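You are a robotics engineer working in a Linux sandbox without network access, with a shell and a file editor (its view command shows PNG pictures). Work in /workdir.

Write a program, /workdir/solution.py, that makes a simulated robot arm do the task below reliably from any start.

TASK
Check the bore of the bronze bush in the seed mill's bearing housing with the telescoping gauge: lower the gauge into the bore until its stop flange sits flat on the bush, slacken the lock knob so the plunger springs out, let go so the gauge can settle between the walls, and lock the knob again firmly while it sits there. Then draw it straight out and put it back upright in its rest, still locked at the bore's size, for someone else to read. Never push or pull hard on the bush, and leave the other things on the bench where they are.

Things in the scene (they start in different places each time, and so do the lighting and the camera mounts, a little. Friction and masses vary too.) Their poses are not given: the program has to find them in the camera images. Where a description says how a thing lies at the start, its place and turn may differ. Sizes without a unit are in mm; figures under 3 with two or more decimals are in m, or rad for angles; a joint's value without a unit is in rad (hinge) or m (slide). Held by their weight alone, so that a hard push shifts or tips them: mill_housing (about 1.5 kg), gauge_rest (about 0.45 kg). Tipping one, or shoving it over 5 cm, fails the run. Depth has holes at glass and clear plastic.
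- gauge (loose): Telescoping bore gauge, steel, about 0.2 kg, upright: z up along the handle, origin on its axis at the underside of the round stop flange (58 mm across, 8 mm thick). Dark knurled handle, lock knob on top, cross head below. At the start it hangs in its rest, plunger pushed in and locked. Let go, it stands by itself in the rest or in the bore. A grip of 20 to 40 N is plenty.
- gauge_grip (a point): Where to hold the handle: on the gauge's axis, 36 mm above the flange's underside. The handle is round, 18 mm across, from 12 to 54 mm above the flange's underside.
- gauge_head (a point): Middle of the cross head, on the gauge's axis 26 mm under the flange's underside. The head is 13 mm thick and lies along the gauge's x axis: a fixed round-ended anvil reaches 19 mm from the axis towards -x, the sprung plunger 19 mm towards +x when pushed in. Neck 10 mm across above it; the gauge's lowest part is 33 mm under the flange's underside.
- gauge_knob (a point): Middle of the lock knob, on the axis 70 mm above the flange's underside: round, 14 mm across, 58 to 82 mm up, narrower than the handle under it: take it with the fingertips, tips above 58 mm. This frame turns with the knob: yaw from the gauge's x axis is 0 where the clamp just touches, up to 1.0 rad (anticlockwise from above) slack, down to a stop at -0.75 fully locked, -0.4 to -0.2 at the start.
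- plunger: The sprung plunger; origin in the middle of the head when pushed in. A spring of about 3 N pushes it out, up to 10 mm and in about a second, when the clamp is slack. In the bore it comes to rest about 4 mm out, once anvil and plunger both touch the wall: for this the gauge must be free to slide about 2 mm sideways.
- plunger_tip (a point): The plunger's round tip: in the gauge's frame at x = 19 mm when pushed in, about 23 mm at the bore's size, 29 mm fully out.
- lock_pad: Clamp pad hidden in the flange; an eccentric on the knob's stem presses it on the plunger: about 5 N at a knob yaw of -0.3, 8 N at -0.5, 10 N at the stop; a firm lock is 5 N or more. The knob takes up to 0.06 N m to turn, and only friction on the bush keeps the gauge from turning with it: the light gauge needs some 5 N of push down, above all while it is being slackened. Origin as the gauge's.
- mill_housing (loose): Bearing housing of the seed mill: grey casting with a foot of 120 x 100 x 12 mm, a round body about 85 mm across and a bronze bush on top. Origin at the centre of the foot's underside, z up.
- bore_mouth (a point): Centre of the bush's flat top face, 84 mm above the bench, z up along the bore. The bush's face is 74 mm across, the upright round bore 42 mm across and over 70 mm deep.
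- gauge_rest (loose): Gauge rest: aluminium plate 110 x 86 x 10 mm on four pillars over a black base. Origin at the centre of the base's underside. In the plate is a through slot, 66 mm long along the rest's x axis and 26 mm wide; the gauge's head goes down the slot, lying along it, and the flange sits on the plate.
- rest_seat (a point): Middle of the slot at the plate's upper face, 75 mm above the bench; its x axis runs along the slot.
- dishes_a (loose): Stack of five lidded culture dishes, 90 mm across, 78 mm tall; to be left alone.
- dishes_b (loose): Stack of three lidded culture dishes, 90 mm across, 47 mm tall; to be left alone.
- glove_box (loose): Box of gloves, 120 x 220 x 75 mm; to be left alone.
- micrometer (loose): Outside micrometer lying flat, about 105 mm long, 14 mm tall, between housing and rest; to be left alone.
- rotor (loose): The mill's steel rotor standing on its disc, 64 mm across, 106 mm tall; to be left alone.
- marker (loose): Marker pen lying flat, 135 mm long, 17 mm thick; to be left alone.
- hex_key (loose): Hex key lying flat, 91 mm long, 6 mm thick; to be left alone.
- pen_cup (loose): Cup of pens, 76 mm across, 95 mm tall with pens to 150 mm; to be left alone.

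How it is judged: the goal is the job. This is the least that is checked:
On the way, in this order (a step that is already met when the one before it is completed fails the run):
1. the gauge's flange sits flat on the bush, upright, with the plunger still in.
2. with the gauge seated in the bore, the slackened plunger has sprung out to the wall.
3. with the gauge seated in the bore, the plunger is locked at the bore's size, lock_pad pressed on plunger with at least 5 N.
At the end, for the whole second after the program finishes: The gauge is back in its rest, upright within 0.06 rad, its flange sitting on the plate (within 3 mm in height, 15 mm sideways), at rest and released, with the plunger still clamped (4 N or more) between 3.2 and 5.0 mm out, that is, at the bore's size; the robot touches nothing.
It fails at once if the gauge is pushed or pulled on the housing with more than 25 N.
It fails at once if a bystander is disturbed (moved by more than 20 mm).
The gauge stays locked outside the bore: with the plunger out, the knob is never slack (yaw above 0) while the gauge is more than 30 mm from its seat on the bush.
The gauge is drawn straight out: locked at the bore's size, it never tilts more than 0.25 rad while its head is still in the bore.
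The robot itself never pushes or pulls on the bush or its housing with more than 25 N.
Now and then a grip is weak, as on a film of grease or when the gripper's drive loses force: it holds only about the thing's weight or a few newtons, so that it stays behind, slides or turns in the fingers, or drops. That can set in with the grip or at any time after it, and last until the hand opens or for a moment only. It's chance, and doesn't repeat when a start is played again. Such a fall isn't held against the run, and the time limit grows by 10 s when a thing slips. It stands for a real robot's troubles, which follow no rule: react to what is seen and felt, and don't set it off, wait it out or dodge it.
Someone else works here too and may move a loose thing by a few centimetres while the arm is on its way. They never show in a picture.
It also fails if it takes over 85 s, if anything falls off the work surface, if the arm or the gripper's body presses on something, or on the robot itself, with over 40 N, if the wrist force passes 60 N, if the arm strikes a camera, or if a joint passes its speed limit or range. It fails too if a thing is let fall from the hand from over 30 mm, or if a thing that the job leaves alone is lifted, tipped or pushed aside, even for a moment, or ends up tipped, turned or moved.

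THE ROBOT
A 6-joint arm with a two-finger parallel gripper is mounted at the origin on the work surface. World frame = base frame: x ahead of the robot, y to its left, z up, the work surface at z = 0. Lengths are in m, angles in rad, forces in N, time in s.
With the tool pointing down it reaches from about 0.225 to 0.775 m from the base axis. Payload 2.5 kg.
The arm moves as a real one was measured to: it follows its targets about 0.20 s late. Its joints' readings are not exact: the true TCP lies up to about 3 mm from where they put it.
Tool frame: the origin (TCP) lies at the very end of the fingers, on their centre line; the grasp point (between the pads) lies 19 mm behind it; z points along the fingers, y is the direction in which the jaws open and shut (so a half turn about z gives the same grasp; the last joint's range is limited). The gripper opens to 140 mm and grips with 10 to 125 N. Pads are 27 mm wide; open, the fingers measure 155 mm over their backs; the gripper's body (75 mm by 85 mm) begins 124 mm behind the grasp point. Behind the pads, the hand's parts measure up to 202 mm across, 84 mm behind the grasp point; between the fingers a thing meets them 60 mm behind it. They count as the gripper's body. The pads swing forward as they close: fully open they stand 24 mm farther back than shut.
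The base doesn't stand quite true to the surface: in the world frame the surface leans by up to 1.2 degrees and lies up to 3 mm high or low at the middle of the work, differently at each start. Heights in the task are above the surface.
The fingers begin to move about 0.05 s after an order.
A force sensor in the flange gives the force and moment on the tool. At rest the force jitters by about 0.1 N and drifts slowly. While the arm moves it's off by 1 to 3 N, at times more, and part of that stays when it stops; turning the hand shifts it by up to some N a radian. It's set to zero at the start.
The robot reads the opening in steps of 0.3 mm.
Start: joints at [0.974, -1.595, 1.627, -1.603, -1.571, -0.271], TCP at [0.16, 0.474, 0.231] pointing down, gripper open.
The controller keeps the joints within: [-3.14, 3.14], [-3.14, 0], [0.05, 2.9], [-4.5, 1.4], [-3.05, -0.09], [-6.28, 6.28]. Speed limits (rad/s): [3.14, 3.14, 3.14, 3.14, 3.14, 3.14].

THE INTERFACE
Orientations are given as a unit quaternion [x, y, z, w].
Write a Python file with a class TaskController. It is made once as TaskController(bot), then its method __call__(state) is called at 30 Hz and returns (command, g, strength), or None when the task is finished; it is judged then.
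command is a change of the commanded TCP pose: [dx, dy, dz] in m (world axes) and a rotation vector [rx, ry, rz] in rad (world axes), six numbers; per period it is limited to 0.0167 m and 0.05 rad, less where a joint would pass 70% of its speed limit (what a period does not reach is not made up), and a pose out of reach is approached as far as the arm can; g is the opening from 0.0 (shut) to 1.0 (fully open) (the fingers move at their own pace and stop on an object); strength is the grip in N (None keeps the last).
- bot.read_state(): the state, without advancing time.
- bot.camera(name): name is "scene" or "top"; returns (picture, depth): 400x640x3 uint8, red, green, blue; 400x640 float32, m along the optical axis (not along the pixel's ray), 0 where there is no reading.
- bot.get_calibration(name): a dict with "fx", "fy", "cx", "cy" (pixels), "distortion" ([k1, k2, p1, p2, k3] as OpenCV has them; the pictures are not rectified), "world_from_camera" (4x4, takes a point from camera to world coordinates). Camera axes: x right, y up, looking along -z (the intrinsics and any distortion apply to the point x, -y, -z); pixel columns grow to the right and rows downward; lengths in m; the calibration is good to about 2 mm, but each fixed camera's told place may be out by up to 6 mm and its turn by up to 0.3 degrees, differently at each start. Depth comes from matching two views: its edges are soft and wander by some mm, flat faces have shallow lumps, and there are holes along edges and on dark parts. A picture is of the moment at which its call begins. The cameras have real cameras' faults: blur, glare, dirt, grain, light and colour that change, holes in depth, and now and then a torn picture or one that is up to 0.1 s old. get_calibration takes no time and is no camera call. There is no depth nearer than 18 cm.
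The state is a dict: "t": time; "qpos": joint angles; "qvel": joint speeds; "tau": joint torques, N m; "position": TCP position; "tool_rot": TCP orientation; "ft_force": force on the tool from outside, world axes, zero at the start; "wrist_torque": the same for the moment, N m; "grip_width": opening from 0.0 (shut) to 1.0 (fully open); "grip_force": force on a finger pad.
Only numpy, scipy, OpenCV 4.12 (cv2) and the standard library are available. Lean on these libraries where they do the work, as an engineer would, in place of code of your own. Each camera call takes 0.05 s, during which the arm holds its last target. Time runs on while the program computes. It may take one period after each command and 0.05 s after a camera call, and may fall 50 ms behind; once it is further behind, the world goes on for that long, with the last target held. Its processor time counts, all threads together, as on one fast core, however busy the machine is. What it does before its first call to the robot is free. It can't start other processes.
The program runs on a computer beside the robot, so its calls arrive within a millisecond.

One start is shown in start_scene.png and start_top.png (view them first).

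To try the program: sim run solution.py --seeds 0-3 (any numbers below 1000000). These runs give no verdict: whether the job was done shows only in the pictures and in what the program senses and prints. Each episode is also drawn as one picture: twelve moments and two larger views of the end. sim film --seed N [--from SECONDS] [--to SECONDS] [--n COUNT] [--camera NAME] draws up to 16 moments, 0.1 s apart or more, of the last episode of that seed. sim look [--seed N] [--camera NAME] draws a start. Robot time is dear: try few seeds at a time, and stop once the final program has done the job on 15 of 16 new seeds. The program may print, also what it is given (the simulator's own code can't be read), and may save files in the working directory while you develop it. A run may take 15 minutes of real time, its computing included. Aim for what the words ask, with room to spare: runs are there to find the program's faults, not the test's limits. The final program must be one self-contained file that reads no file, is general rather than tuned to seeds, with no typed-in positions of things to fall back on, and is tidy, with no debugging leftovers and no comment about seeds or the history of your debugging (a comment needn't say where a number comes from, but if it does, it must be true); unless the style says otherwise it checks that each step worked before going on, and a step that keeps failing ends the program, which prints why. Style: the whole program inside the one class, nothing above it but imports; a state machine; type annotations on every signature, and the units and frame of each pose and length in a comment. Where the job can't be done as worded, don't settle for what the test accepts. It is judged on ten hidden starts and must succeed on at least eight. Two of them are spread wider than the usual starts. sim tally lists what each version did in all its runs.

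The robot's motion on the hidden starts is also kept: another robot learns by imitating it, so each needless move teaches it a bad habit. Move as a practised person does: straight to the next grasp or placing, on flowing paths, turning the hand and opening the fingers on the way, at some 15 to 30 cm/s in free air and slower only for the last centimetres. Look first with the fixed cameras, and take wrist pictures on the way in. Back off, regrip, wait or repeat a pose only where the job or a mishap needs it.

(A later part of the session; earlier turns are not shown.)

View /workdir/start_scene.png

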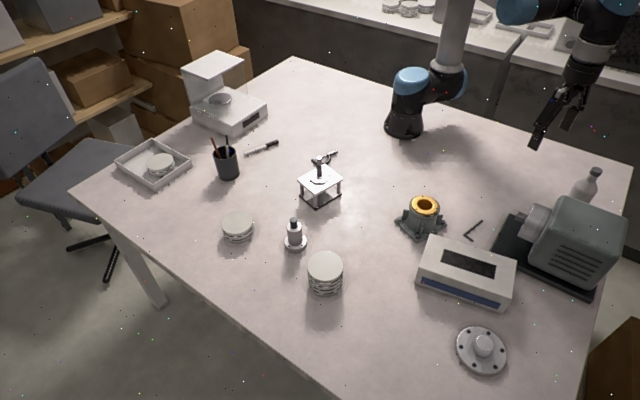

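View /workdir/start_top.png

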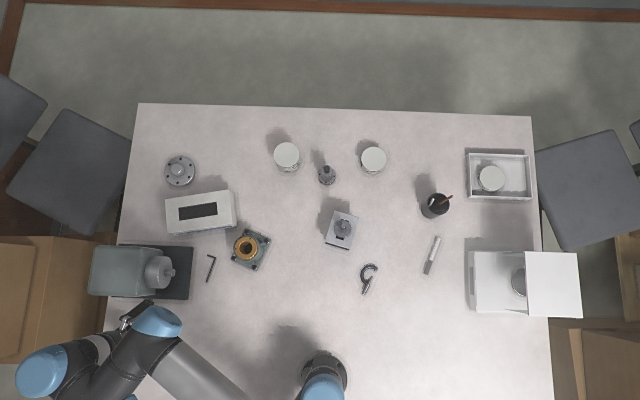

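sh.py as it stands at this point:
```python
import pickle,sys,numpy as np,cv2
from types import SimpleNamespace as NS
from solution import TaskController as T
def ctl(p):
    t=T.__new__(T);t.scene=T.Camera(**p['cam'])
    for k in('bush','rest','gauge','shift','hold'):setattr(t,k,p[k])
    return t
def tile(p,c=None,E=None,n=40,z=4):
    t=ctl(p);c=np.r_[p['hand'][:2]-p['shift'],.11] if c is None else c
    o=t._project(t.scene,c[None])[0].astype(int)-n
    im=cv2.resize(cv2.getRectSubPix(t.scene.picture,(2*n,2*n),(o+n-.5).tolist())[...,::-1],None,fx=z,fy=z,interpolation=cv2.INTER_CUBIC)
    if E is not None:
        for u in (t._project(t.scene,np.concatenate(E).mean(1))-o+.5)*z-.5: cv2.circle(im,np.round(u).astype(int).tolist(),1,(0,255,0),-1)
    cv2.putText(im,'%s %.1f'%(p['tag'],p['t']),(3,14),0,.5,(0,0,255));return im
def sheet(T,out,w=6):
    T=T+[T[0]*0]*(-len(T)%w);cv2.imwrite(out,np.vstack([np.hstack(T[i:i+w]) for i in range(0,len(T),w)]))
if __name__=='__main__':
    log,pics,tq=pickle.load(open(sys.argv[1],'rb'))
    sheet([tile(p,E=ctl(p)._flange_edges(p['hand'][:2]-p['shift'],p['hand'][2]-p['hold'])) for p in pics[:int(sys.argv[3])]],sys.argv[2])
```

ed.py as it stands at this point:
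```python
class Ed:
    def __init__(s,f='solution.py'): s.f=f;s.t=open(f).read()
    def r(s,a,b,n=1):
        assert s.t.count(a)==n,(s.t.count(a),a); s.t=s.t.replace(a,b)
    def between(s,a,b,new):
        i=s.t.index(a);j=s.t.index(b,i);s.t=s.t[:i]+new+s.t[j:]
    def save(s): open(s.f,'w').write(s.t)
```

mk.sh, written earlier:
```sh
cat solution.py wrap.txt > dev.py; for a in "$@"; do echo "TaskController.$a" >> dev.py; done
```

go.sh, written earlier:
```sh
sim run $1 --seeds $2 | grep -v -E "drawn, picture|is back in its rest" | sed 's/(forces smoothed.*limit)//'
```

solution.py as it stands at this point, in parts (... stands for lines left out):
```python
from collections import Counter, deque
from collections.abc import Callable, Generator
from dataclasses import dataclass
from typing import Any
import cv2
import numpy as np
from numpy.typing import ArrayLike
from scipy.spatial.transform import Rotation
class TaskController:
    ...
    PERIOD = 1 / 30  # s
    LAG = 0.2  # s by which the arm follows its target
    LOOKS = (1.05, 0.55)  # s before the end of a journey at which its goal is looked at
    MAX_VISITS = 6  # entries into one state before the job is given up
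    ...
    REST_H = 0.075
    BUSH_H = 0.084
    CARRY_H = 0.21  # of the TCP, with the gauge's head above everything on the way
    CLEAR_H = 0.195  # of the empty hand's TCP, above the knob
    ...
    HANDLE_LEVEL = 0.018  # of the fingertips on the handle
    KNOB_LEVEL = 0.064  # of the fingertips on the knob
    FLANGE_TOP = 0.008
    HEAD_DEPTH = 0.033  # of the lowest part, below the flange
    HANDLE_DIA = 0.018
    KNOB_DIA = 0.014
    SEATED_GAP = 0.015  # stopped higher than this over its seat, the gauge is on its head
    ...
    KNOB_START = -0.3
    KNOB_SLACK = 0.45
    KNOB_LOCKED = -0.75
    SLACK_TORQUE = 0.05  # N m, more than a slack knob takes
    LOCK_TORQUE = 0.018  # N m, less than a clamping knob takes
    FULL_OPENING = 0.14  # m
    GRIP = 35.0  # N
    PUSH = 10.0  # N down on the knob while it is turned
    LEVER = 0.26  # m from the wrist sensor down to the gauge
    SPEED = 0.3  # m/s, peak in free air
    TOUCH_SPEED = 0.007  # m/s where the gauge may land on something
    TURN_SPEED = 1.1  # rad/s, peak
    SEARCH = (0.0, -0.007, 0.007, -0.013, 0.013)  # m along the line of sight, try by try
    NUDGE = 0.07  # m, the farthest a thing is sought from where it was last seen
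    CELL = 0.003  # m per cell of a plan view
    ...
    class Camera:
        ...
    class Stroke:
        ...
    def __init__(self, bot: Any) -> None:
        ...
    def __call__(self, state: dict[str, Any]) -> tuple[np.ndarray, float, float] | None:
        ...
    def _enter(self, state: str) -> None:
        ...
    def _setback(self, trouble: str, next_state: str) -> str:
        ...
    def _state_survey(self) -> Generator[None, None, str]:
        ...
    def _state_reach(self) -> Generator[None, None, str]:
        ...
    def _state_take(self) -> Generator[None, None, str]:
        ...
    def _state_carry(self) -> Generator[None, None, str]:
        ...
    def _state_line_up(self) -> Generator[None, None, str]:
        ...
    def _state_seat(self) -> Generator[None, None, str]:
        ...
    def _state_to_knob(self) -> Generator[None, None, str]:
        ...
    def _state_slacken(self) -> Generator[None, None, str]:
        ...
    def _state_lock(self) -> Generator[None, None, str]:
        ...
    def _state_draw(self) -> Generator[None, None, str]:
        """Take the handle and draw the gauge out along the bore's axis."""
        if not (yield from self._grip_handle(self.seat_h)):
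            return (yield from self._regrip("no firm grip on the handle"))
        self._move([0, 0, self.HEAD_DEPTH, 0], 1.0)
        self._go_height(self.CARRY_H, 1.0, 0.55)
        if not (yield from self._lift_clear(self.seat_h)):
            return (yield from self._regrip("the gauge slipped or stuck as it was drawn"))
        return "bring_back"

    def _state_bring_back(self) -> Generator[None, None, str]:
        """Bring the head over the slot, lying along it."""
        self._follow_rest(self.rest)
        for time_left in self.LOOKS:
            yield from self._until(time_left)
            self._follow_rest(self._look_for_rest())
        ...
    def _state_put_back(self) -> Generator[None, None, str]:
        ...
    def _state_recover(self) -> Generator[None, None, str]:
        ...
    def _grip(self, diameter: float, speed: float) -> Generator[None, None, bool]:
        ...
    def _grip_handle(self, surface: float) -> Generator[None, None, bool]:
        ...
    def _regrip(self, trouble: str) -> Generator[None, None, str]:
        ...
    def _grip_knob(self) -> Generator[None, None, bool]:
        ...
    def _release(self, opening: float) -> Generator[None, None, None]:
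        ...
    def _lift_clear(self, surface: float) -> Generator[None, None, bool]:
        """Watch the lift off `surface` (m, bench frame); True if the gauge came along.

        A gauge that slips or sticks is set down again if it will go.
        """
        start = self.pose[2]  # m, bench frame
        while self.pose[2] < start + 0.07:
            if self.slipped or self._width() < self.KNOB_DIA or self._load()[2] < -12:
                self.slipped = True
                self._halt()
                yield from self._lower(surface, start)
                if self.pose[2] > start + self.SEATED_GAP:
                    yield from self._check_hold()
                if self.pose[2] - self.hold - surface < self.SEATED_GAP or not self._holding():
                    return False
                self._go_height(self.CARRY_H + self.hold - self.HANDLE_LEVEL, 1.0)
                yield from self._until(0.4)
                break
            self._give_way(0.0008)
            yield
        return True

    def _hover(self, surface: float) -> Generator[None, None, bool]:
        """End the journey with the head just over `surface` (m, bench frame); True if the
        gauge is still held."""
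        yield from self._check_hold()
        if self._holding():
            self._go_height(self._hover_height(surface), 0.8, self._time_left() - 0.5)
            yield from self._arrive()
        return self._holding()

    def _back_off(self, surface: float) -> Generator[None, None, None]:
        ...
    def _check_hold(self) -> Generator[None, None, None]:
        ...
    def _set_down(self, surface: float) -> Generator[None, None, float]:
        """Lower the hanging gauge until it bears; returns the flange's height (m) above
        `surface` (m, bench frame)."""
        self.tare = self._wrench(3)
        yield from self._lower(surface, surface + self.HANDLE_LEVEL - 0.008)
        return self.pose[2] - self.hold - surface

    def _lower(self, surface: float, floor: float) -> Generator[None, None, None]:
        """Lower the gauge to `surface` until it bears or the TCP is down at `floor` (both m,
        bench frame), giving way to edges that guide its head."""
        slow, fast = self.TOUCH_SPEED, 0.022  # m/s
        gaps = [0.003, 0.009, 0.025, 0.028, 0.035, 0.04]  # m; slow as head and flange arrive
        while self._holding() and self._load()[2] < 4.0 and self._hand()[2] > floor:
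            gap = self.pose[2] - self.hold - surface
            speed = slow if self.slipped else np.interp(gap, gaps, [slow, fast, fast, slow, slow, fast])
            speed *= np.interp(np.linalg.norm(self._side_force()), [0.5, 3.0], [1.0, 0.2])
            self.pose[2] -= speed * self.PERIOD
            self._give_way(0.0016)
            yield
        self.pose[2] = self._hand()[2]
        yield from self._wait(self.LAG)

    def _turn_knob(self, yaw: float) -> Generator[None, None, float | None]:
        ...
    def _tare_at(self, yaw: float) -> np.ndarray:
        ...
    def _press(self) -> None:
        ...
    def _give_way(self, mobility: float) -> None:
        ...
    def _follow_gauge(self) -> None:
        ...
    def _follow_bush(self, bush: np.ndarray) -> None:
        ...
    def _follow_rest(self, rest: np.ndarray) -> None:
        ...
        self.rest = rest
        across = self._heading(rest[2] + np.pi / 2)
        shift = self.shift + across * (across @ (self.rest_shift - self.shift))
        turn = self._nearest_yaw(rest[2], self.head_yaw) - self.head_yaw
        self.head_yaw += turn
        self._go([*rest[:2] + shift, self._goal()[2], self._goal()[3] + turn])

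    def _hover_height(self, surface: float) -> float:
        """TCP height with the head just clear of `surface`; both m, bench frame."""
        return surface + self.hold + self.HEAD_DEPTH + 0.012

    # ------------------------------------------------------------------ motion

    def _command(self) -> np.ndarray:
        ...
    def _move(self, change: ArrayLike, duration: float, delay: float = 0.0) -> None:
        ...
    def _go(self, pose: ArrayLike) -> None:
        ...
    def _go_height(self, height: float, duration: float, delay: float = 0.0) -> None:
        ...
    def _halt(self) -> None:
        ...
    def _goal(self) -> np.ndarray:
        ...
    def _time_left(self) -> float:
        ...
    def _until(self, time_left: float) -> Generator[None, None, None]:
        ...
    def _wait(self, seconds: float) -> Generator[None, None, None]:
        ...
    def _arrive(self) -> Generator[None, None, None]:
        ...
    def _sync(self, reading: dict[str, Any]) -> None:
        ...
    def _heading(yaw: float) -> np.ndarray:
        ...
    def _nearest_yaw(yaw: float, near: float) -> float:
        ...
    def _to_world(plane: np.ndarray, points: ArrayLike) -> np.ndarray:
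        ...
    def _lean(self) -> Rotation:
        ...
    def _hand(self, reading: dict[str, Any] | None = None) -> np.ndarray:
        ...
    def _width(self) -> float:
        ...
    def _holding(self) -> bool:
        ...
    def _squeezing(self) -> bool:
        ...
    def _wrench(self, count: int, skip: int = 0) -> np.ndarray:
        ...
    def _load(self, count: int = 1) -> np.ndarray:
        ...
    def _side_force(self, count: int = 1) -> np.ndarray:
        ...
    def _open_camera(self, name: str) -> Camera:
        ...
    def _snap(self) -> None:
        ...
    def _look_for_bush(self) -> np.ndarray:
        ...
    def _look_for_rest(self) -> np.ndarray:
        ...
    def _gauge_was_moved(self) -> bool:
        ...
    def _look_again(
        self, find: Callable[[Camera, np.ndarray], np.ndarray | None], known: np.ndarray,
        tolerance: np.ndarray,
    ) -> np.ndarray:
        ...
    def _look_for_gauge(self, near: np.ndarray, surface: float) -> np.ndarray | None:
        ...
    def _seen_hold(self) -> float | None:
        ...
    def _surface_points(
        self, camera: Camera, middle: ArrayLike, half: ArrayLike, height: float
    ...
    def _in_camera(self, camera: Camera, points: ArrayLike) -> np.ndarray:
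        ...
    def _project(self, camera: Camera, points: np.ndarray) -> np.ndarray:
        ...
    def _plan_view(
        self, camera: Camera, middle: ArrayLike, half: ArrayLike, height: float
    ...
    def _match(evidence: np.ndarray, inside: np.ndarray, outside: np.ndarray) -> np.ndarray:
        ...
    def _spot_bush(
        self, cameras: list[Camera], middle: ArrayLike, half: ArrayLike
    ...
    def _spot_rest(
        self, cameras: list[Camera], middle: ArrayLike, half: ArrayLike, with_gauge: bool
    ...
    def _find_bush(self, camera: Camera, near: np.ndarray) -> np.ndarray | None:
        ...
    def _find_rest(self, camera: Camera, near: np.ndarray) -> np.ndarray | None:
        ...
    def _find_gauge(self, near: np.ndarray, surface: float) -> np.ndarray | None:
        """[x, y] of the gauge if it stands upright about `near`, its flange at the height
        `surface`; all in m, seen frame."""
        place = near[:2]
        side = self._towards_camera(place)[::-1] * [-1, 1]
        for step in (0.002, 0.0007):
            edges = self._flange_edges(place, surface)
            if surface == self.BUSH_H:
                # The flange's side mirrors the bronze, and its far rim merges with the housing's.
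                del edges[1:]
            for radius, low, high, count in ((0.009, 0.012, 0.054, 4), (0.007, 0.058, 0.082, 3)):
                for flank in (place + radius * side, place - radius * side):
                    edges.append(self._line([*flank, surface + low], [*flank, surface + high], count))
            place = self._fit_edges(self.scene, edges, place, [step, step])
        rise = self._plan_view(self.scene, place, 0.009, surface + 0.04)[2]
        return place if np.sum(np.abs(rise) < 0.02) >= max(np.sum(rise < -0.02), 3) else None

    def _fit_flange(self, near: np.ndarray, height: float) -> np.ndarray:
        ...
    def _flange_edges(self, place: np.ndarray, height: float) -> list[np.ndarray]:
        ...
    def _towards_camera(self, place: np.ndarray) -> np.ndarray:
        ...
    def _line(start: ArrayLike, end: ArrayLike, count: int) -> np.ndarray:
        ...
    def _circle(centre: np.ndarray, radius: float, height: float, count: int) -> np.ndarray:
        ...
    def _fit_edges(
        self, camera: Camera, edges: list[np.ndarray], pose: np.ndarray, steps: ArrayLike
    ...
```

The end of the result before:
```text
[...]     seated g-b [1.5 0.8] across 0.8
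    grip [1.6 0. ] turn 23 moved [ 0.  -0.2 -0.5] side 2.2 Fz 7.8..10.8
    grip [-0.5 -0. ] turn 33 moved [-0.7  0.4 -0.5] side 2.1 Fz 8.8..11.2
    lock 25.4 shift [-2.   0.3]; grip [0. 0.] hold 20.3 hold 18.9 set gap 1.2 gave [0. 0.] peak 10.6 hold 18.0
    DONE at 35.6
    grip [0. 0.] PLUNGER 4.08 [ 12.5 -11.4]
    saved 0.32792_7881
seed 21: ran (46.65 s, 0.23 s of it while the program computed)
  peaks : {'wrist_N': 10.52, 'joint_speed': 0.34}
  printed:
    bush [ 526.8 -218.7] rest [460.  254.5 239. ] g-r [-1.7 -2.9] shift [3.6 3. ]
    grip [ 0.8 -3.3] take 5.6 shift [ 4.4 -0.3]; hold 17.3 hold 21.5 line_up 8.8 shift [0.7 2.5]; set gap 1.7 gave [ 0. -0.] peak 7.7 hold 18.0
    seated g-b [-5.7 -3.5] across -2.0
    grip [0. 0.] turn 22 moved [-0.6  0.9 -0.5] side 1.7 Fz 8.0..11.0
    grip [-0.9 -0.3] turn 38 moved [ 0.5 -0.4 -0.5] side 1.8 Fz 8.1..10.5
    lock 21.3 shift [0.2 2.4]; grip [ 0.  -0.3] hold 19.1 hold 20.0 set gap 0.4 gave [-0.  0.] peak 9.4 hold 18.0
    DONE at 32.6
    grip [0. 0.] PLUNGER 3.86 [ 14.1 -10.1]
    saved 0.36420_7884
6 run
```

```bash
cd /workdir; python3 pl.py data/r_0.32987_7826.pkl 20 55 a.png; cat > t11.py <<'E'
from sh import *
import glob
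O=[]
for k in sys.argv[1:]:
    log,pics,_=pickle.load(open(glob.glob(f'data/r_*{k}.pkl')[0],'rb'))
    p=pics[0];t=ctl(p);O.append(tile(p,np.r_[t.gauge,.1],t._flange_edges(t.gauge,.075),n=26,z=8))
    p=[p for p in pics if p['tag']=='line_up'][-1];t=ctl(p);h=p['hand'];f=t._fit_flange(h[:2]-t.shift,h[2]-.018)
    O.append(tile(p,np.r_[t.bush,.11],t._flange_edges(f,h[2]-.018)+[t._circle(t.bush,.037,.084,24)],n=26,z=8))
    for tag in('to_knob','put_back'):
        p=[p for p in pics if p['tag']==tag][-1];t=ctl(p);c,s=(t.bush,.084) if tag=='to_knob' else (t.rest[:2],.075);g=t._find_gauge(c,s)
        O.append(tile(p,np.r_[c,.1],t._flange_edges(g,s),n=26,z=8))
sheet(O,'b.png',4)
E
python3 t11.py 7826 7884 6817
```

View /workdir/a.png

View /workdir/b.png

```text
Traceback (most recent call last):
  File "/workdir/t11.py", line 7, in <module>
    p=[p for p in pics if p['tag']=='line_up'][-1];t=ctl(p);h=p['hand'];f=t._fit_flange(h[:2]-t.shift,h[2]-.018)
      ~~~~~~~~~~~~~~~~~~~~~~~~~~~~~~~~~~~~~~~~^^^^
IndexError: list index out of range
```

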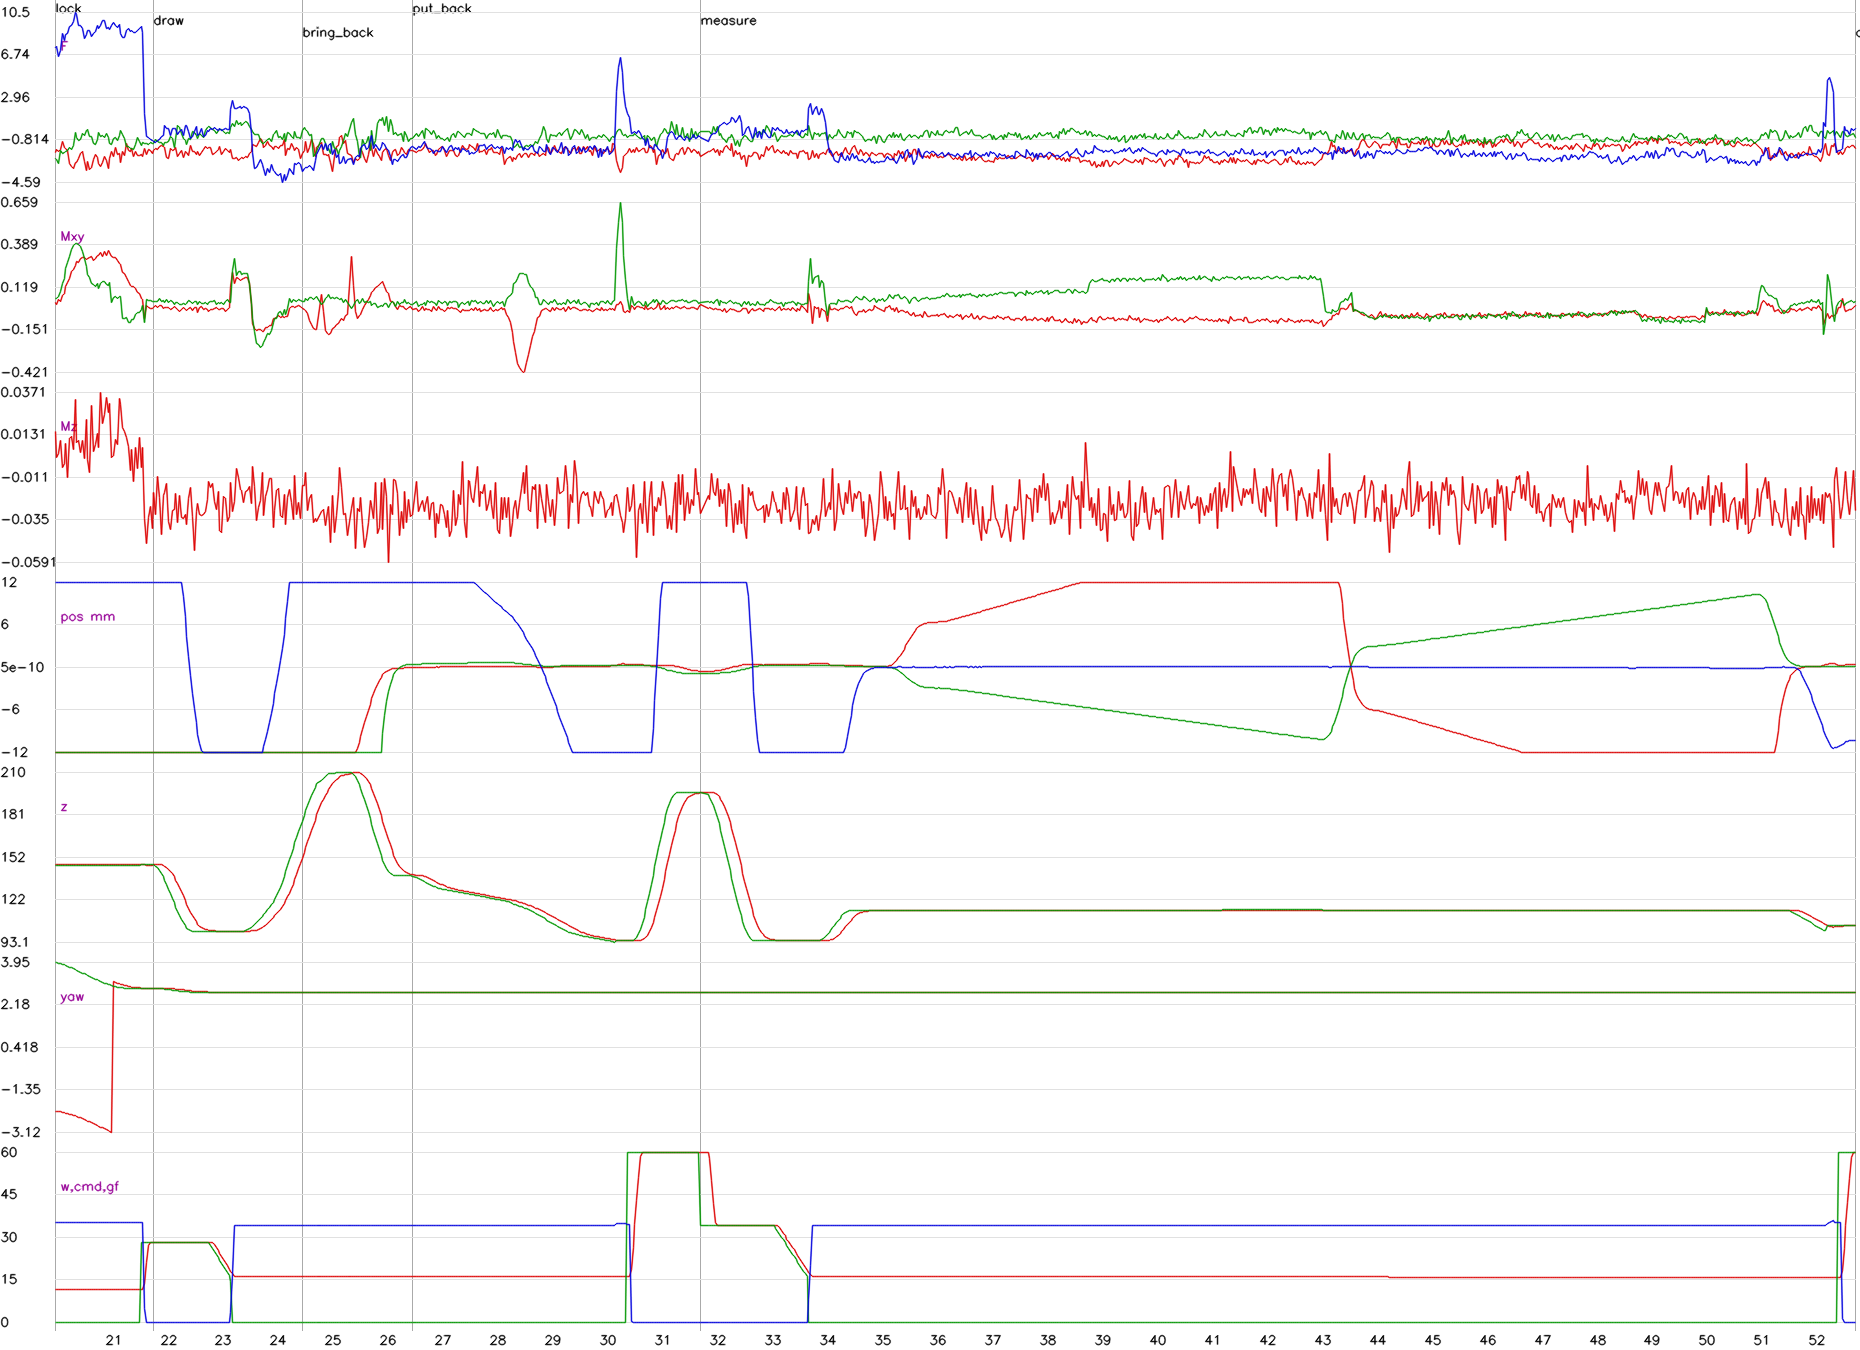

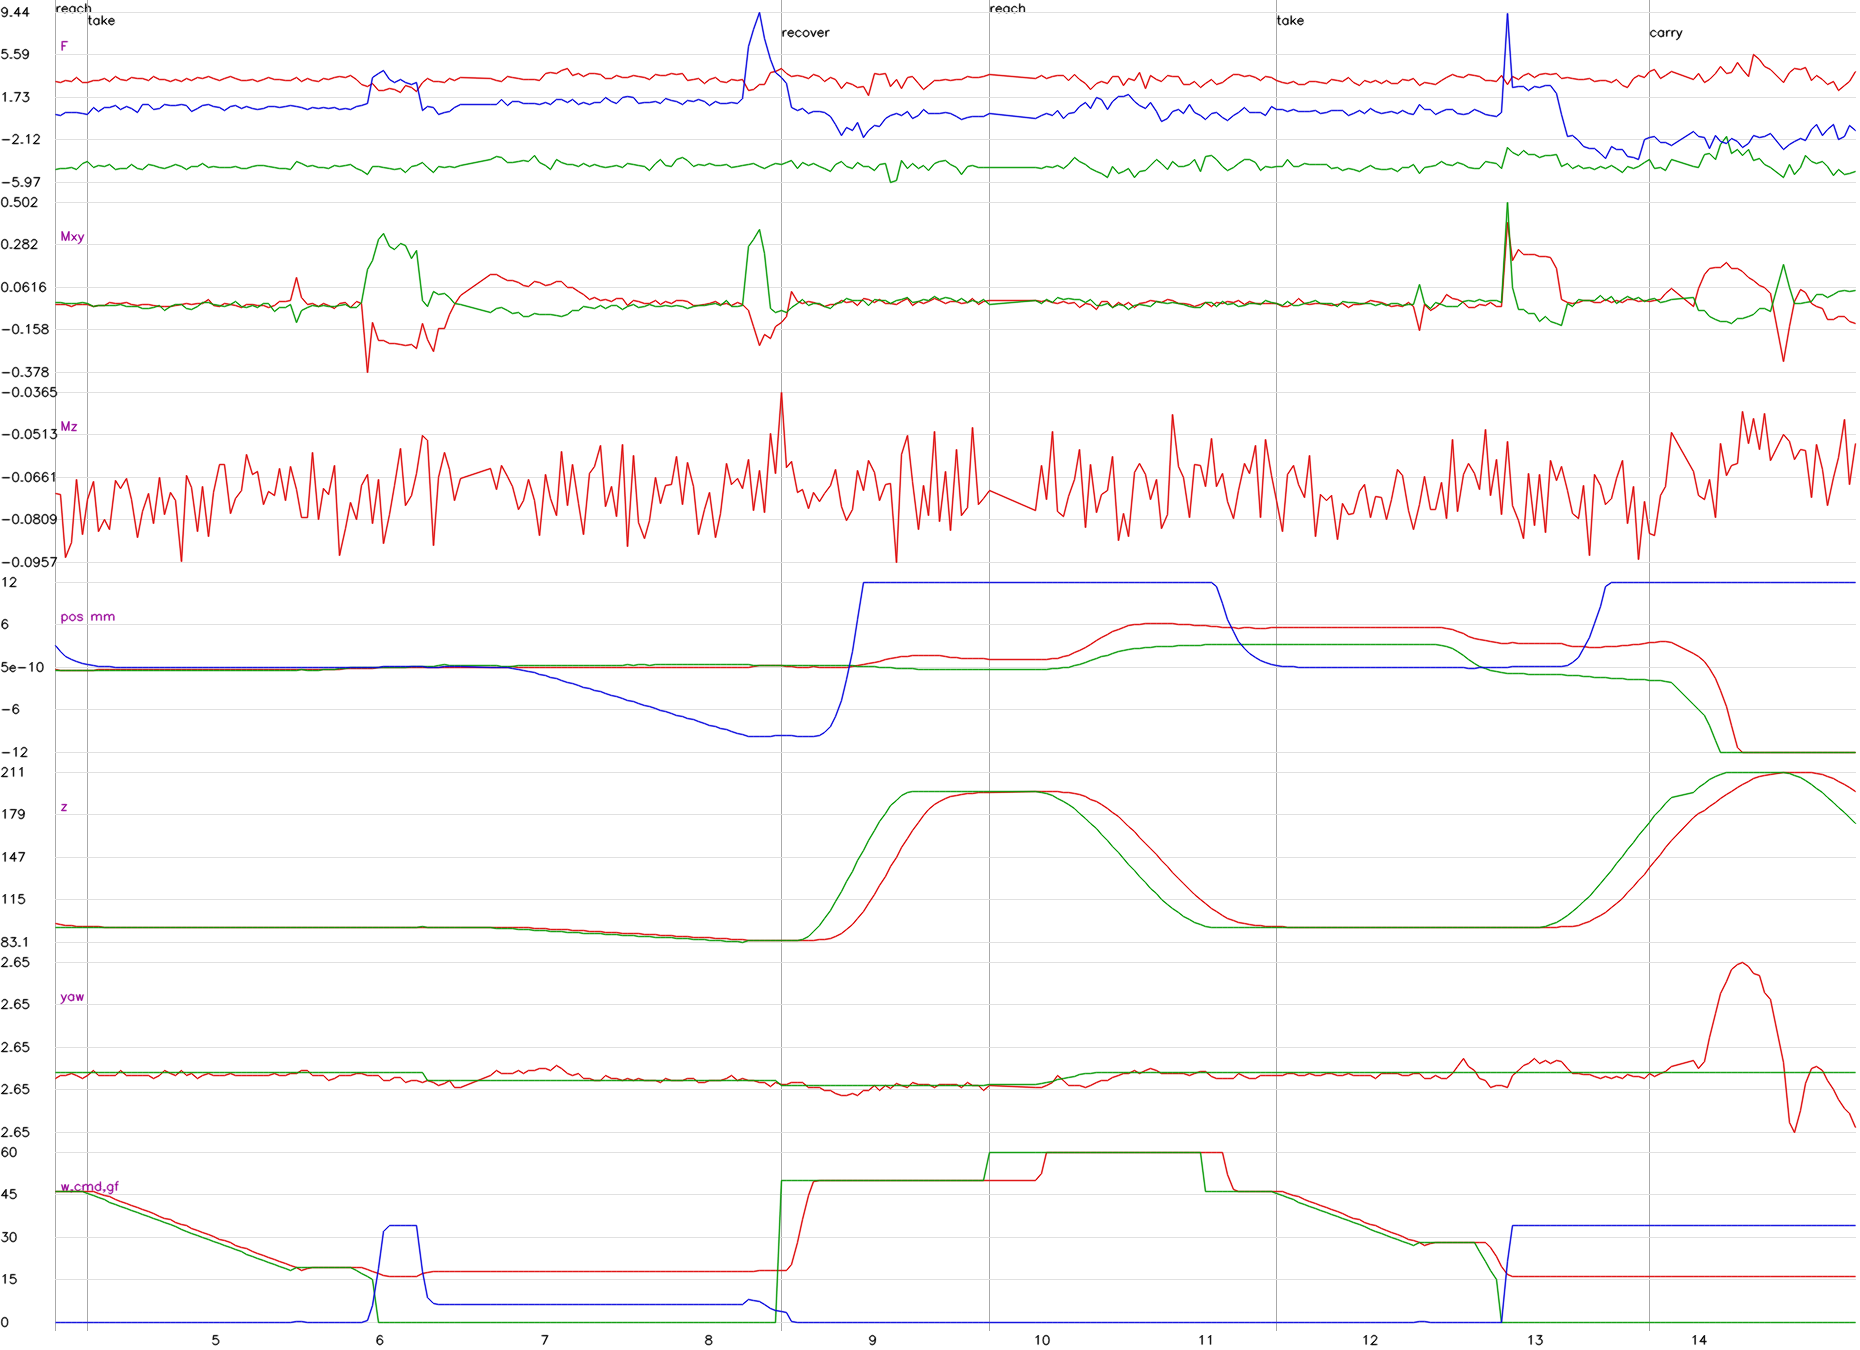

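```bash
cd /workdir; python3 t11.py 7826 7884 7729; sh mk.sh PROBE_BORE=True; cat >> dev.py <<'E'
B2=TaskController
class TaskController(B2):
    def probe(s,u,f,l):
        E=yield from super().probe(u,f,l);s.c=s.pose[:2]+u*E.mean()+u*.0052;return E
    def _set_down(s,surf):
        g=yield from super()._set_down(surf)
        if s.state=='seat': s._move([*s.c-s.pose[:2],0,0],.5);yield from s._wait(.8)
        return g
    def _state_slacken(s):
        s.gauge=s.bush;return (yield from super()._state_slacken())
E
sh go.sh dev.py 19-20
```

View /workdir/b.png

```text
seed 19: stopped at 23.80 s: the program stopped with an error, or used up its computing time (23.8 s, 0.2 s of it while the program computed)
  peaks : {'wrist_N': 4.46, 'joint_speed': 0.42}
  printed:
    Traceback (most recent call last):
    ValueError: expected 6 finite numbers
    bush [ 572.9 -200.2] rest [ 597.7   35.1 -439.9] g-r [-0.9 -2.5] shift [3.8 2.4]
    grip [1.7 3.5] take 6.8 shift [5.4 5.9]; hold 14.3 hold 18.5 line_up 8.9 shift [2.  1.7]; set gap 0.5 gave [-0. -0.] peak 7.4 hold 18.0
seed 20: ran (61.68 s, 0.25 s of it while the program computed)
  peaks : {'wrist_N': 9.98, 'joint_speed': 0.34}; upsets: ['mill_housing was moved 26 mm at 7.3 s']
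  printed:
    bush [ 483.1 -266.8] rest [448.5 102.5  27. ] g-r [-2.2 -2. ] shift [-0.5 -0.5]
    grip [ 0.  -1.7] take 6.1 shift [-0.4 -2.2]; MOVED carry [-21.8  16. ] hold 18.4 hold 16.8 line_up 8.9 shift [-1.5  2.8]; set gap -0.9 gave [ 0. -0.] peak 9.4 hold 18.0
    TRUE g-b [0.7 2.3] [array([ 0.8, -2.3]), array([ 4.6, -9.2])]
    seated g-b [3.9 7.7] across 7.6
    grip [2.1 0. ] turn 26 moved [-0.3 -0.  -0.4] side 1.6 Fz 7.8..10.6
    grip [-0.5 -0. ] turn 50 moved [-0.  -0.4 -0.5] side 1.9 Fz 8.3..11.0
    lock 36.6 shift [-0.7  4.6]; grip [-0.  -0.3] hold 20.0 hold 17.5 set gap 0.3 gave [0. 0.] peak 11.5 hold 18.0
    DONE at 47.3
    grip [0. 0.] PLUNGER 3.05 [ 12.7 -12.3]
    saved 0.32792_8617
2 run
```

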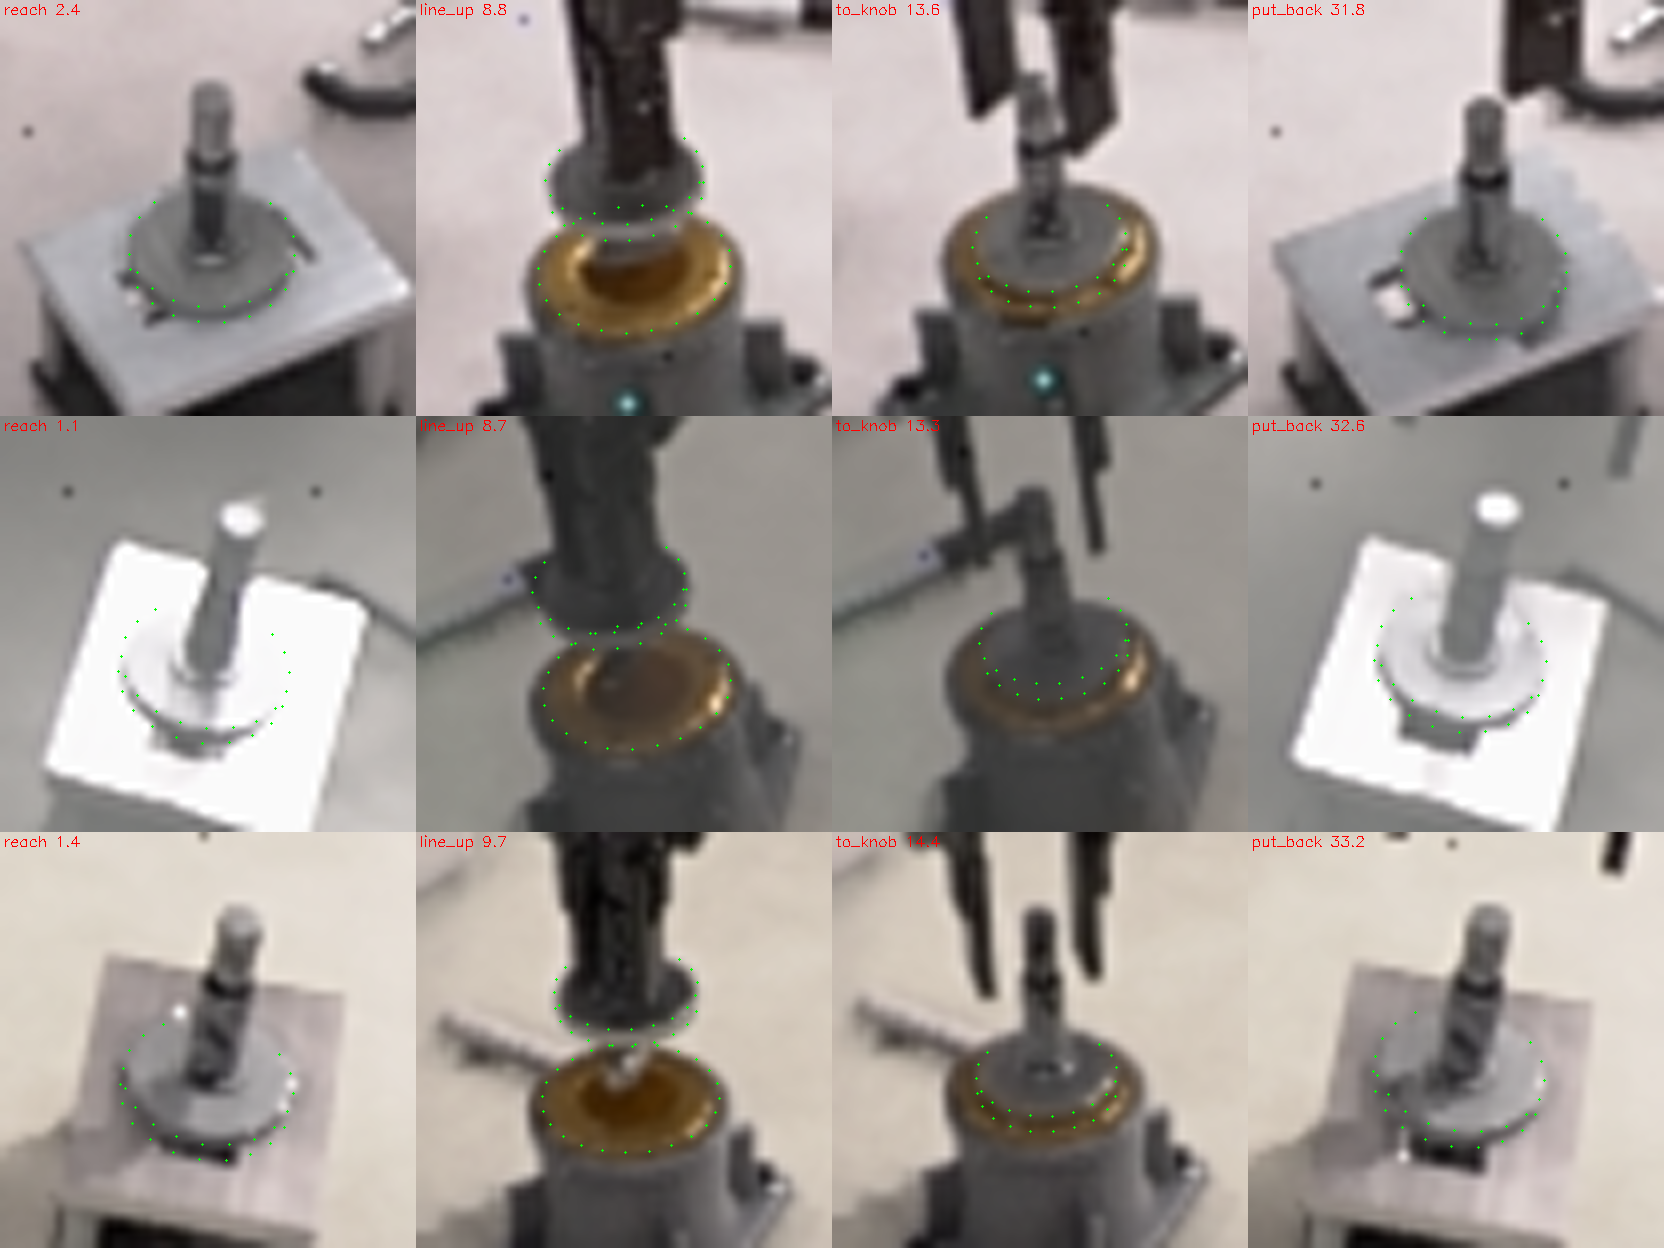

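```bash
cd /workdir; cat > t12.py <<'E'
from sh import *
import glob
np.set_printoptions(precision=1,suppress=True,linewidth=250)
TR={'8794':(-.9,2.3),'8815':(3.1,4),'6008':(-1,1.8),'5996':(0,0),'6001':(-.1,-1.1),'5995':(1.1,1.8),'8617':(0,5.2)}
D=[]
for f in sorted(glob.glob('data/r_*.pkl')):
    log,pics,_=pickle.load(open(f,'rb'));k=f[-8:-4];K=[p for p in pics if p['tag'] in('to_knob','seat')]
    if not K or k=='8838': continue
    t=ctl(K[0]);u=t._heading(t.rest[2])
    if k in('5995','6001'): K[0]['bush']=ctl(pics[0])._find_bush(ctl(pics[0]).scene,t.bush)
    a=[l for l in log if l['tag']=='slacken' and l['w']==0][0]['position'];b=[l for l in log if l['tag']=='lock'][-1]['position']
    D.append((k,K[0],u,np.dot(TR[k],u) if k in TR else min(2,-2-(b-a)[:2]@u*1e3)))
print([d[0] for d in D],np.array([d[3] for d in D]))
def boost(im,w):
    f=np.sqrt(im.astype('f4'));m=f.mean(2,keepdims=True);return (np.clip(8+(m-8)*w+(f-m),0,16)**2).clip(0,255).round().astype('u1')
def fit(t,knob,rep):
    place=t.bush;v=t._towards_camera(place);side=v[::-1]*[-1,1];s=.084
    for step in(.002,.0007):
        E=t._flange_edges(place,s)[:1]*rep
        for r,lo,hi,n in((.009,.012,.054,4),(.007,.058,.082,3)):
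            for fl in(place+r*side,place-r*side):E.append(t._line([*fl,s+lo],[*fl,s+hi],n))
        c=t._circle(place,.007,s+.082,12);E+=[c[(c.mean(1)[:,:2]-place)@v<0]]*knob
        place=t._fit_edges(t.scene,E,place,[step,step])
    return (place-t.bush)*1e3
for w in(1,.4,.2,.1):
  for knob in(0,1):
    E=[];A=[]
    for k,p,u,x in D:
        t=ctl(p);t.scene.picture=boost(t.scene.picture,w);g=fit(t,knob,1);E.append(g@u-x)
        if k in TR:A.append((g-TR[k])@(u[::-1]*[-1,1]))
    print(w,knob,np.array(E),'%.1f %.1f'%(np.mean(E),np.std(E)),np.array(A))
E
python3 t12.py
```

```text
['5995', '6709', '7804', '6806', '6763', '8815', '5996', '7816', '6008', '7881', '8617', '5485', '8794', '7826', '6790', '5486', '6725', '7729', '7804', '7730', '6817', '7884', '6712', '6001'] [ 1.5 -1.5 -1.1  1.7  0.9  1.   0.   1.4 -1.5 -1.2  0.1  0.3 -0.4  1.1  0.1  0.6 -0.9  1.9  0.9 -0.4  1.4 -1.2 -0.8  0.1]
1 0 [ 0.1  1.   0.4 -0.2  0.2  0.9  1.   1.2  0.4  2.7  4.   0.  -0.1  0.4  1.   1.8  2.6  2.4  0.3  1.4  0.8 -5.2 -1.   0.7] 0.7 1.6 [-0.5  1.6 -0.5 -0.6  2.4 -0.1  2.3]
1 1 [-0.1  1.   0.4  0.5  0.1  0.5  1.4  1.2  1.2  2.4  1.8  0.3  0.1  0.6  1.3  1.6  0.3  2.2  0.4  1.1 -0.1  1.3  0.6  1. ] 0.9 0.7 [-0.3  0.9 -0.2  0.3  0.3 -0.   2.5]
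0.4 0 [ 0.   1.3  0.6 -0.   0.3  1.6  1.3  1.3  0.8  2.9  4.2  0.3  0.1  0.5  1.8  2.3  2.2  2.6  0.4  1.5  0.9 -3.6 -0.6  1. ] 1.0 1.4 [-0.5  1.4 -0.3 -0.3  2.4 -0.1  2.4]
0.4 1 [-0.   1.3  0.6  0.6  0.2  1.   1.4  1.3  1.4  2.9  1.8  0.6  0.5  0.6  1.5  1.8  0.8  2.4  0.5  1.5 -0.   1.4  0.9  1.1] 1.1 0.7 [-0.3  0.5 -0.2  0.4  0.2  0.   2.5]
0.2 0 [ 0.1  1.7  1.   0.3  0.5  1.4  1.6  1.9  1.4  3.7  3.7  0.9  0.7  0.7  2.3  2.7  2.3  2.7  0.7  1.9  0.9  2.  -0.1  1.1] 1.5 1.0 [-0.5  0.8  0.   0.3  1.7  0.2  2.6]
0.2 1 [0.  1.9 1.  0.9 0.3 1.  1.5 1.9 1.9 3.4 2.4 1.  0.9 0.9 1.8 2.1 1.8 2.6 1.  1.9 0.1 1.8 1.6 1.4] 1.5 0.8 [-0.4  0.5  0.   0.9  0.4  0.1  2.8]
0.1 0 [0.7 2.2 2.  1.  0.6 1.6 1.8 2.7 2.1 4.1 3.8 1.4 1.7 0.9 2.8 3.5 3.1 3.3 0.9 2.3 1.1 2.8 0.8 1.8] 2.0 1.0 [-0.4  0.9  0.3  1.   1.3  0.5  3.1]
0.1 1 [0.4 2.2 1.7 1.2 0.4 1.2 1.8 2.2 2.1 3.7 3.2 1.5 1.7 1.  2.1 2.7 2.2 2.7 0.9 2.5 0.4 2.  1.8 2.3] 1.8 0.8 [-0.5  0.5  0.2  1.1  0.6  0.5  3.6]
```

```bash
cd /workdir; python3 - <<'E'
from ed import Ed
e=Ed()
e.r("        side = self._towards_camera(place)[::-1] * [-1, 1]\n","        forward = self._towards_camera(place)\n        side = forward[::-1] * [-1, 1]\n")
e.r("            place = self._fit_edges(self.scene, edges, place, [step, step])","""            crown = self._circle(place, 0.007, surface + 0.082, 12)
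            edges.append(crown[(crown.mean(axis=1)[:, :2] - place) @ forward < 0])
            place = self._fit_edges(self.scene, edges, place, [step, step])""")
e.r("            for radius, low, high, count in","            # The flanks of handle and knob, then the far rim of the knob's top.\n            for radius, low, high, count in")
e.between("        start = self.pose[2]  # m, bench frame","    def _hover(",'''        # By this height a gauge that stays behind has its handle out of the fingers.
        clear = self.pose[2] + 0.048  # m, bench frame
        while not self.slipped and self._width() > self.KNOB_DIA and self._load()[2] > -12.0:
            if self._hand()[2] > clear:
                return True
            self._give_way(0.0008)
            yield
        self.slipped = True
        self._halt()
        if self._gap(surface) > self.SEATED_GAP:
            yield from self._wait(self.LAG)
            yield from self._check_hold()
        if self._gap(surface) > 0.003:
            yield from self._lower(surface, surface + self.hold)
        if self._gap(surface) < self.SEATED_GAP or not self._holding():
            return False
        self._go_height(self.CARRY_H + self.hold - self.HANDLE_LEVEL, 1.0)
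        yield from self._until(0.3)
        return True

''')
e.r("        return self.pose[2] - self.hold - surface\n","        return self._gap(surface)\n")
e.r('''            gap = self.pose[2] - self.hold - surface
            speed = slow if self.slipped else np.interp(gap, gaps, [slow, fast, fast, slow, slow, fast])
''','''            speed = slow if self.slipped else np.interp(self._gap(surface), gaps, speeds)
''')
e.r("        while self._holding() and self._load()[2] < 4.0","        speeds = [slow, fast, fast, slow, slow, fast]\n        while self._holding() and self._load()[2] < 4.0")
e.r("    def _hover_height(",'''    def _gap(self, surface: float) -> float:
        """Height of the held gauge's flange above `surface`; both m, bench frame."""
        return self.pose[2] - self.hold - surface

    def _hover_height(''')
e.save()
E
cat > inj.txt <<'E'
B3=TaskController
class TaskController(B3):
    def __call__(s,st):
        d=s.__dict__.setdefault('I',{});t=st['t']
        if d.get('loose') and s.opening==0: st=dict(st,grip_force=34.,grip_width=min(st['grip_width'],d['loose']/.14-.014))
        r=super().__call__(st)
        if r is None: return r
        def once(k,c):
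            if k in MODE and c and k not in d: d[k]=t;print('INJECT',k,'%.1f'%t);return True
        if s.opening>0: d['loose']=0
        up=s.opening==0 and bool(s.strokes)
        if once('take',s.state=='take' and up) or once('draw',s.state=='draw' and up): d['loose']=.0185
        if d.get('loose')==.0185 and s._hand()[2]>(.075 if s.state=='take' else .084)+.056: d['loose']=.0145
        if once('slack',s.state=='slacken' and s.knob>-.1) or once('lock',s.state=='lock' and s.knob<-.1): d['loose']=.0145
        if once('rest',s.state=='reach' and s.opening==.09 and s._goal()[2]<.1): s.rest=s.rest+[.02,.02,.2];s.gauge=s.gauge+.02
        if once('rest2',s.state=='draw'): s.rest=s.rest+[-.03,.02,-.2]
        if once('yaw',s.state=='bring_back'): s.head_yaw+=.6
        if once('slide',s.state=='carry' and s._time_left()<.9): pass
        if 'slide' in d and t-d['slide']<.11: return r[0],.0188/.14,r[2]
        return (r[0],d['loose']/.14,r[2]) if d.get('loose') else r
    def _state_seat(s):
        if 'miss' in MODE: s._move([*s._towards_camera(s.bush)*.011,0,0],.4);yield from s._arrive()
        return (yield from super()._state_seat())
E
sh mk.sh; i=22; for m in "'take','slack','draw','rest2'" "'rest','lock','yaw'" "'slide'," "'miss',"; do (cat dev.py inj.txt; echo "MODE=($m)") > inj$i.py; sh go.sh inj$i.py $i; i=$((i+1)); done
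```

```text
seed 22: ran (25.88 s, 0.18 s of it while the program computed)
  peaks : {'wrist_N': 5.74, 'joint_speed': 0.19}
  printed:
    bush [ 636.5 -124. ] rest [535.8 158.2 -87.8] g-r [9.5 6.3] shift [ 2.6 -3.4]
    grip [0.7 7.6] INJECT take 5.4
    hold None hold 60.0 hold 63.1 hold 63.3 6.9 s, take: the gauge slipped or stuck as it was lifted
    take 6.9 shift [3.3 4.1]; grip [0. 0.] take 9.4 shift [3.3 4.3]; hold 16.4 hold 13.2 line_up 11.7 shift [1.8 8.1]; set gap 33.0 gave [ 0. -0.] peak 7.1 hold 18.0
    13.7 s, seat: the head landed beside the bore
    hold 18.5 line_up 13.8 shift [ 1.4 10.6]; set gap 33.0 gave [-0.  0.] peak 7.5 hold 18.0
    15.8 s, seat: the head landed beside the bore
    hold 19.4 line_up 16.0 shift [-2.3  9. ]; set gap 33.0 gave [-0.  0.] peak 8.8 hold 18.0
    18.0 s, seat: the head landed beside the bore
    hold 19.9 line_up 18.2 shift [2.7 9.3]; set gap 33.0 gave [-0.  0.] peak 7.8 hold 18.0
    20.2 s, seat: the head landed beside the bore
    hold 16.5 line_up 20.5 shift [ 6.9 13.3]; set gap 33.1 gave [0.1 0.1] peak 7.6 hold 18.0
    22.5 s, seat: the head landed beside the bore
    hold 19.6 line_up 22.6 shift [ 9.9 15.6]; set gap 33.1 gave [0. 0.] peak 7.9 hold 18.0
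    24.6 s, seat: the head landed beside the bore
    Giving up after 'seat': the head landed beside the bore.
    saved 0.32476_8757
1 run
seed 23: ran (57.41 s, 0.28 s of it while the program computed)
  peaks : {'wrist_N': 10.24, 'joint_speed': 0.34}; upsets: ['mill_housing was moved 27 mm at 2.3 s']
  printed:
    bush [497.4 114.8] rest [ 597.9 -221.7 -287.7] g-r [-0.2 -0.3] shift [ 3.1 -2.2]
    INJECT rest 3.9
    MOVED reach [ -19.9  -20.2 -195.1] 5.1 s, reach: the rest was moved from under the hand
    grip [-0.7 -2.3] take 9.0 shift [ 2.4 -4.5]; MOVED carry [19.9 15.6] hold 19.8 hold 18.1 line_up 11.6 shift [ 4.3 -1.6]; set gap 0.1 gave [ 0. -0.] peak 8.3 hold 18.0
    seated g-b [-0.8 -0.4] across -0.6
    grip [ 3.3 -1. ] turn 16 moved [-0.1  0.1 -0.4] side 1.6 Fz 7.8..11.1
    grip [-0.5  0.1] INJECT lock 23.5
    turn None moved [-0.9  0.2 -0.9] side 1.9 Fz 8.9..11.0
    23.7 s, lock: the fingers slipped on the knob
    lock 23.7 shift [ 4.3 -1.6]; grip [0. 0.] turn 38 moved [-0.4  0.2 -0.5] side 1.5 Fz 8.1..10.6
    lock 26.8 shift [ 6.9 -1.9]; grip [0. 0.] INJECT yaw 29.5
    hold 17.9 hold 18.4 set gap 32.4 gave [-0.  0.] peak 7.3 hold 18.0
    34.1 s, put_back: the head does not go down the slot
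    hold 18.8 set gap 32.4 gave [-0.  0.] peak 7.2 hold 18.0
    36.6 s, put_back: the head does not go down the slot
    hold 17.6 set gap 0.3 gave [0.4 1.6] peak 7.3 hold 18.0
    DONE at 42.9
    grip [0. 0.] PLUNGER 2.65 [ 10.5 -14.8]
    saved 0.32431_8835
1 run
seed 24: ran (11.47 s, 0.24 s of it while the program computed)
  peaks : {'wrist_N': 2.81, 'joint_speed': 0.46}; upsets: ['mill_housing was moved 35 mm at 7.5 s']
  printed:
    bush [ 469.8 -215.7] rest [ 554.1  100.3 -419.6] g-r [1.5 0.2] shift [-2.9  2.8]
    grip [-1.4 -3.1] take 6.4 shift [-4.3 -0.3]; INJECT slide 7.2
    MOVED carry [-31.2 -14.2] hold None hold None hold None hold None 8.7 s, carry: the gauge fell on the way to the bush
    9.7 s, recover: the gauge stands neither in its rest nor in the bore
    Giving up after 'recover': the gauge stands neither in its rest nor in the bore.
    saved 0.31696_8858
1 run
seed 25: ran (67.68 s, 0.28 s of it while the program computed)
  peaks : {'wrist_N': 10.16, 'joint_speed': 0.34}
  printed:
    bush [444.2 222.1] rest [ 563.3 -294.8  291.9] g-r [-3.2 -1.1] shift [2.8 2.9]
    grip [ 1.  -3.3] 7.6 s, take: the gauge slipped or stuck as it was lifted
    take 7.6 shift [ 3.8 -0.3]; grip [0. 0.] take 9.4 shift [ 3.8 -0.3]; hold 14.2 hold 17.9 line_up 12.9 shift [ 0.8 -0.4]; set gap 32.2 gave [-0.  0.] peak 7.4 hold 18.0
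    15.7 s, seat: the head landed beside the bore
    hold 17.1 line_up 15.9 shift [-0.  -0.9]; set gap 29.2 gave [-0.  0.] peak 5.7 hold 18.0
    19.0 s, seat: the head landed beside the bore
    hold 16.3 line_up 19.0 shift [-0.5 -1.4]; set gap 32.3 gave [-0.  0.] peak 9.0 hold 18.0
    21.9 s, seat: the head landed beside the bore
    hold 16.8 line_up 22.2 shift [-0.2 -1.4]; set gap -0.2 gave [0.1 0. ] peak 8.3 hold 18.0
    seated g-b [-1.  -0.5] across -0.2
    grip [9.2 2.6] turn 17 moved [ 0.2 -0.3 -0.4] side 1.8 Fz 7.6..11.1
    grip [0. 0.] turn 39 moved [-1.3  0.4 -0.5] side 2.3 Fz 8.5..11.0
    lock 35.1 shift [6.7 0.7]; grip [0. 0.] hold 19.1 hold 22.6 set gap 0.3 gave [0. 0.] peak 7.9 hold 18.0
    DONE at 46.4
    grip [0. 0.] PLUNGER -16.65 [ 22.3 -22.4]
    saved 0.33707_8955
1 run
```

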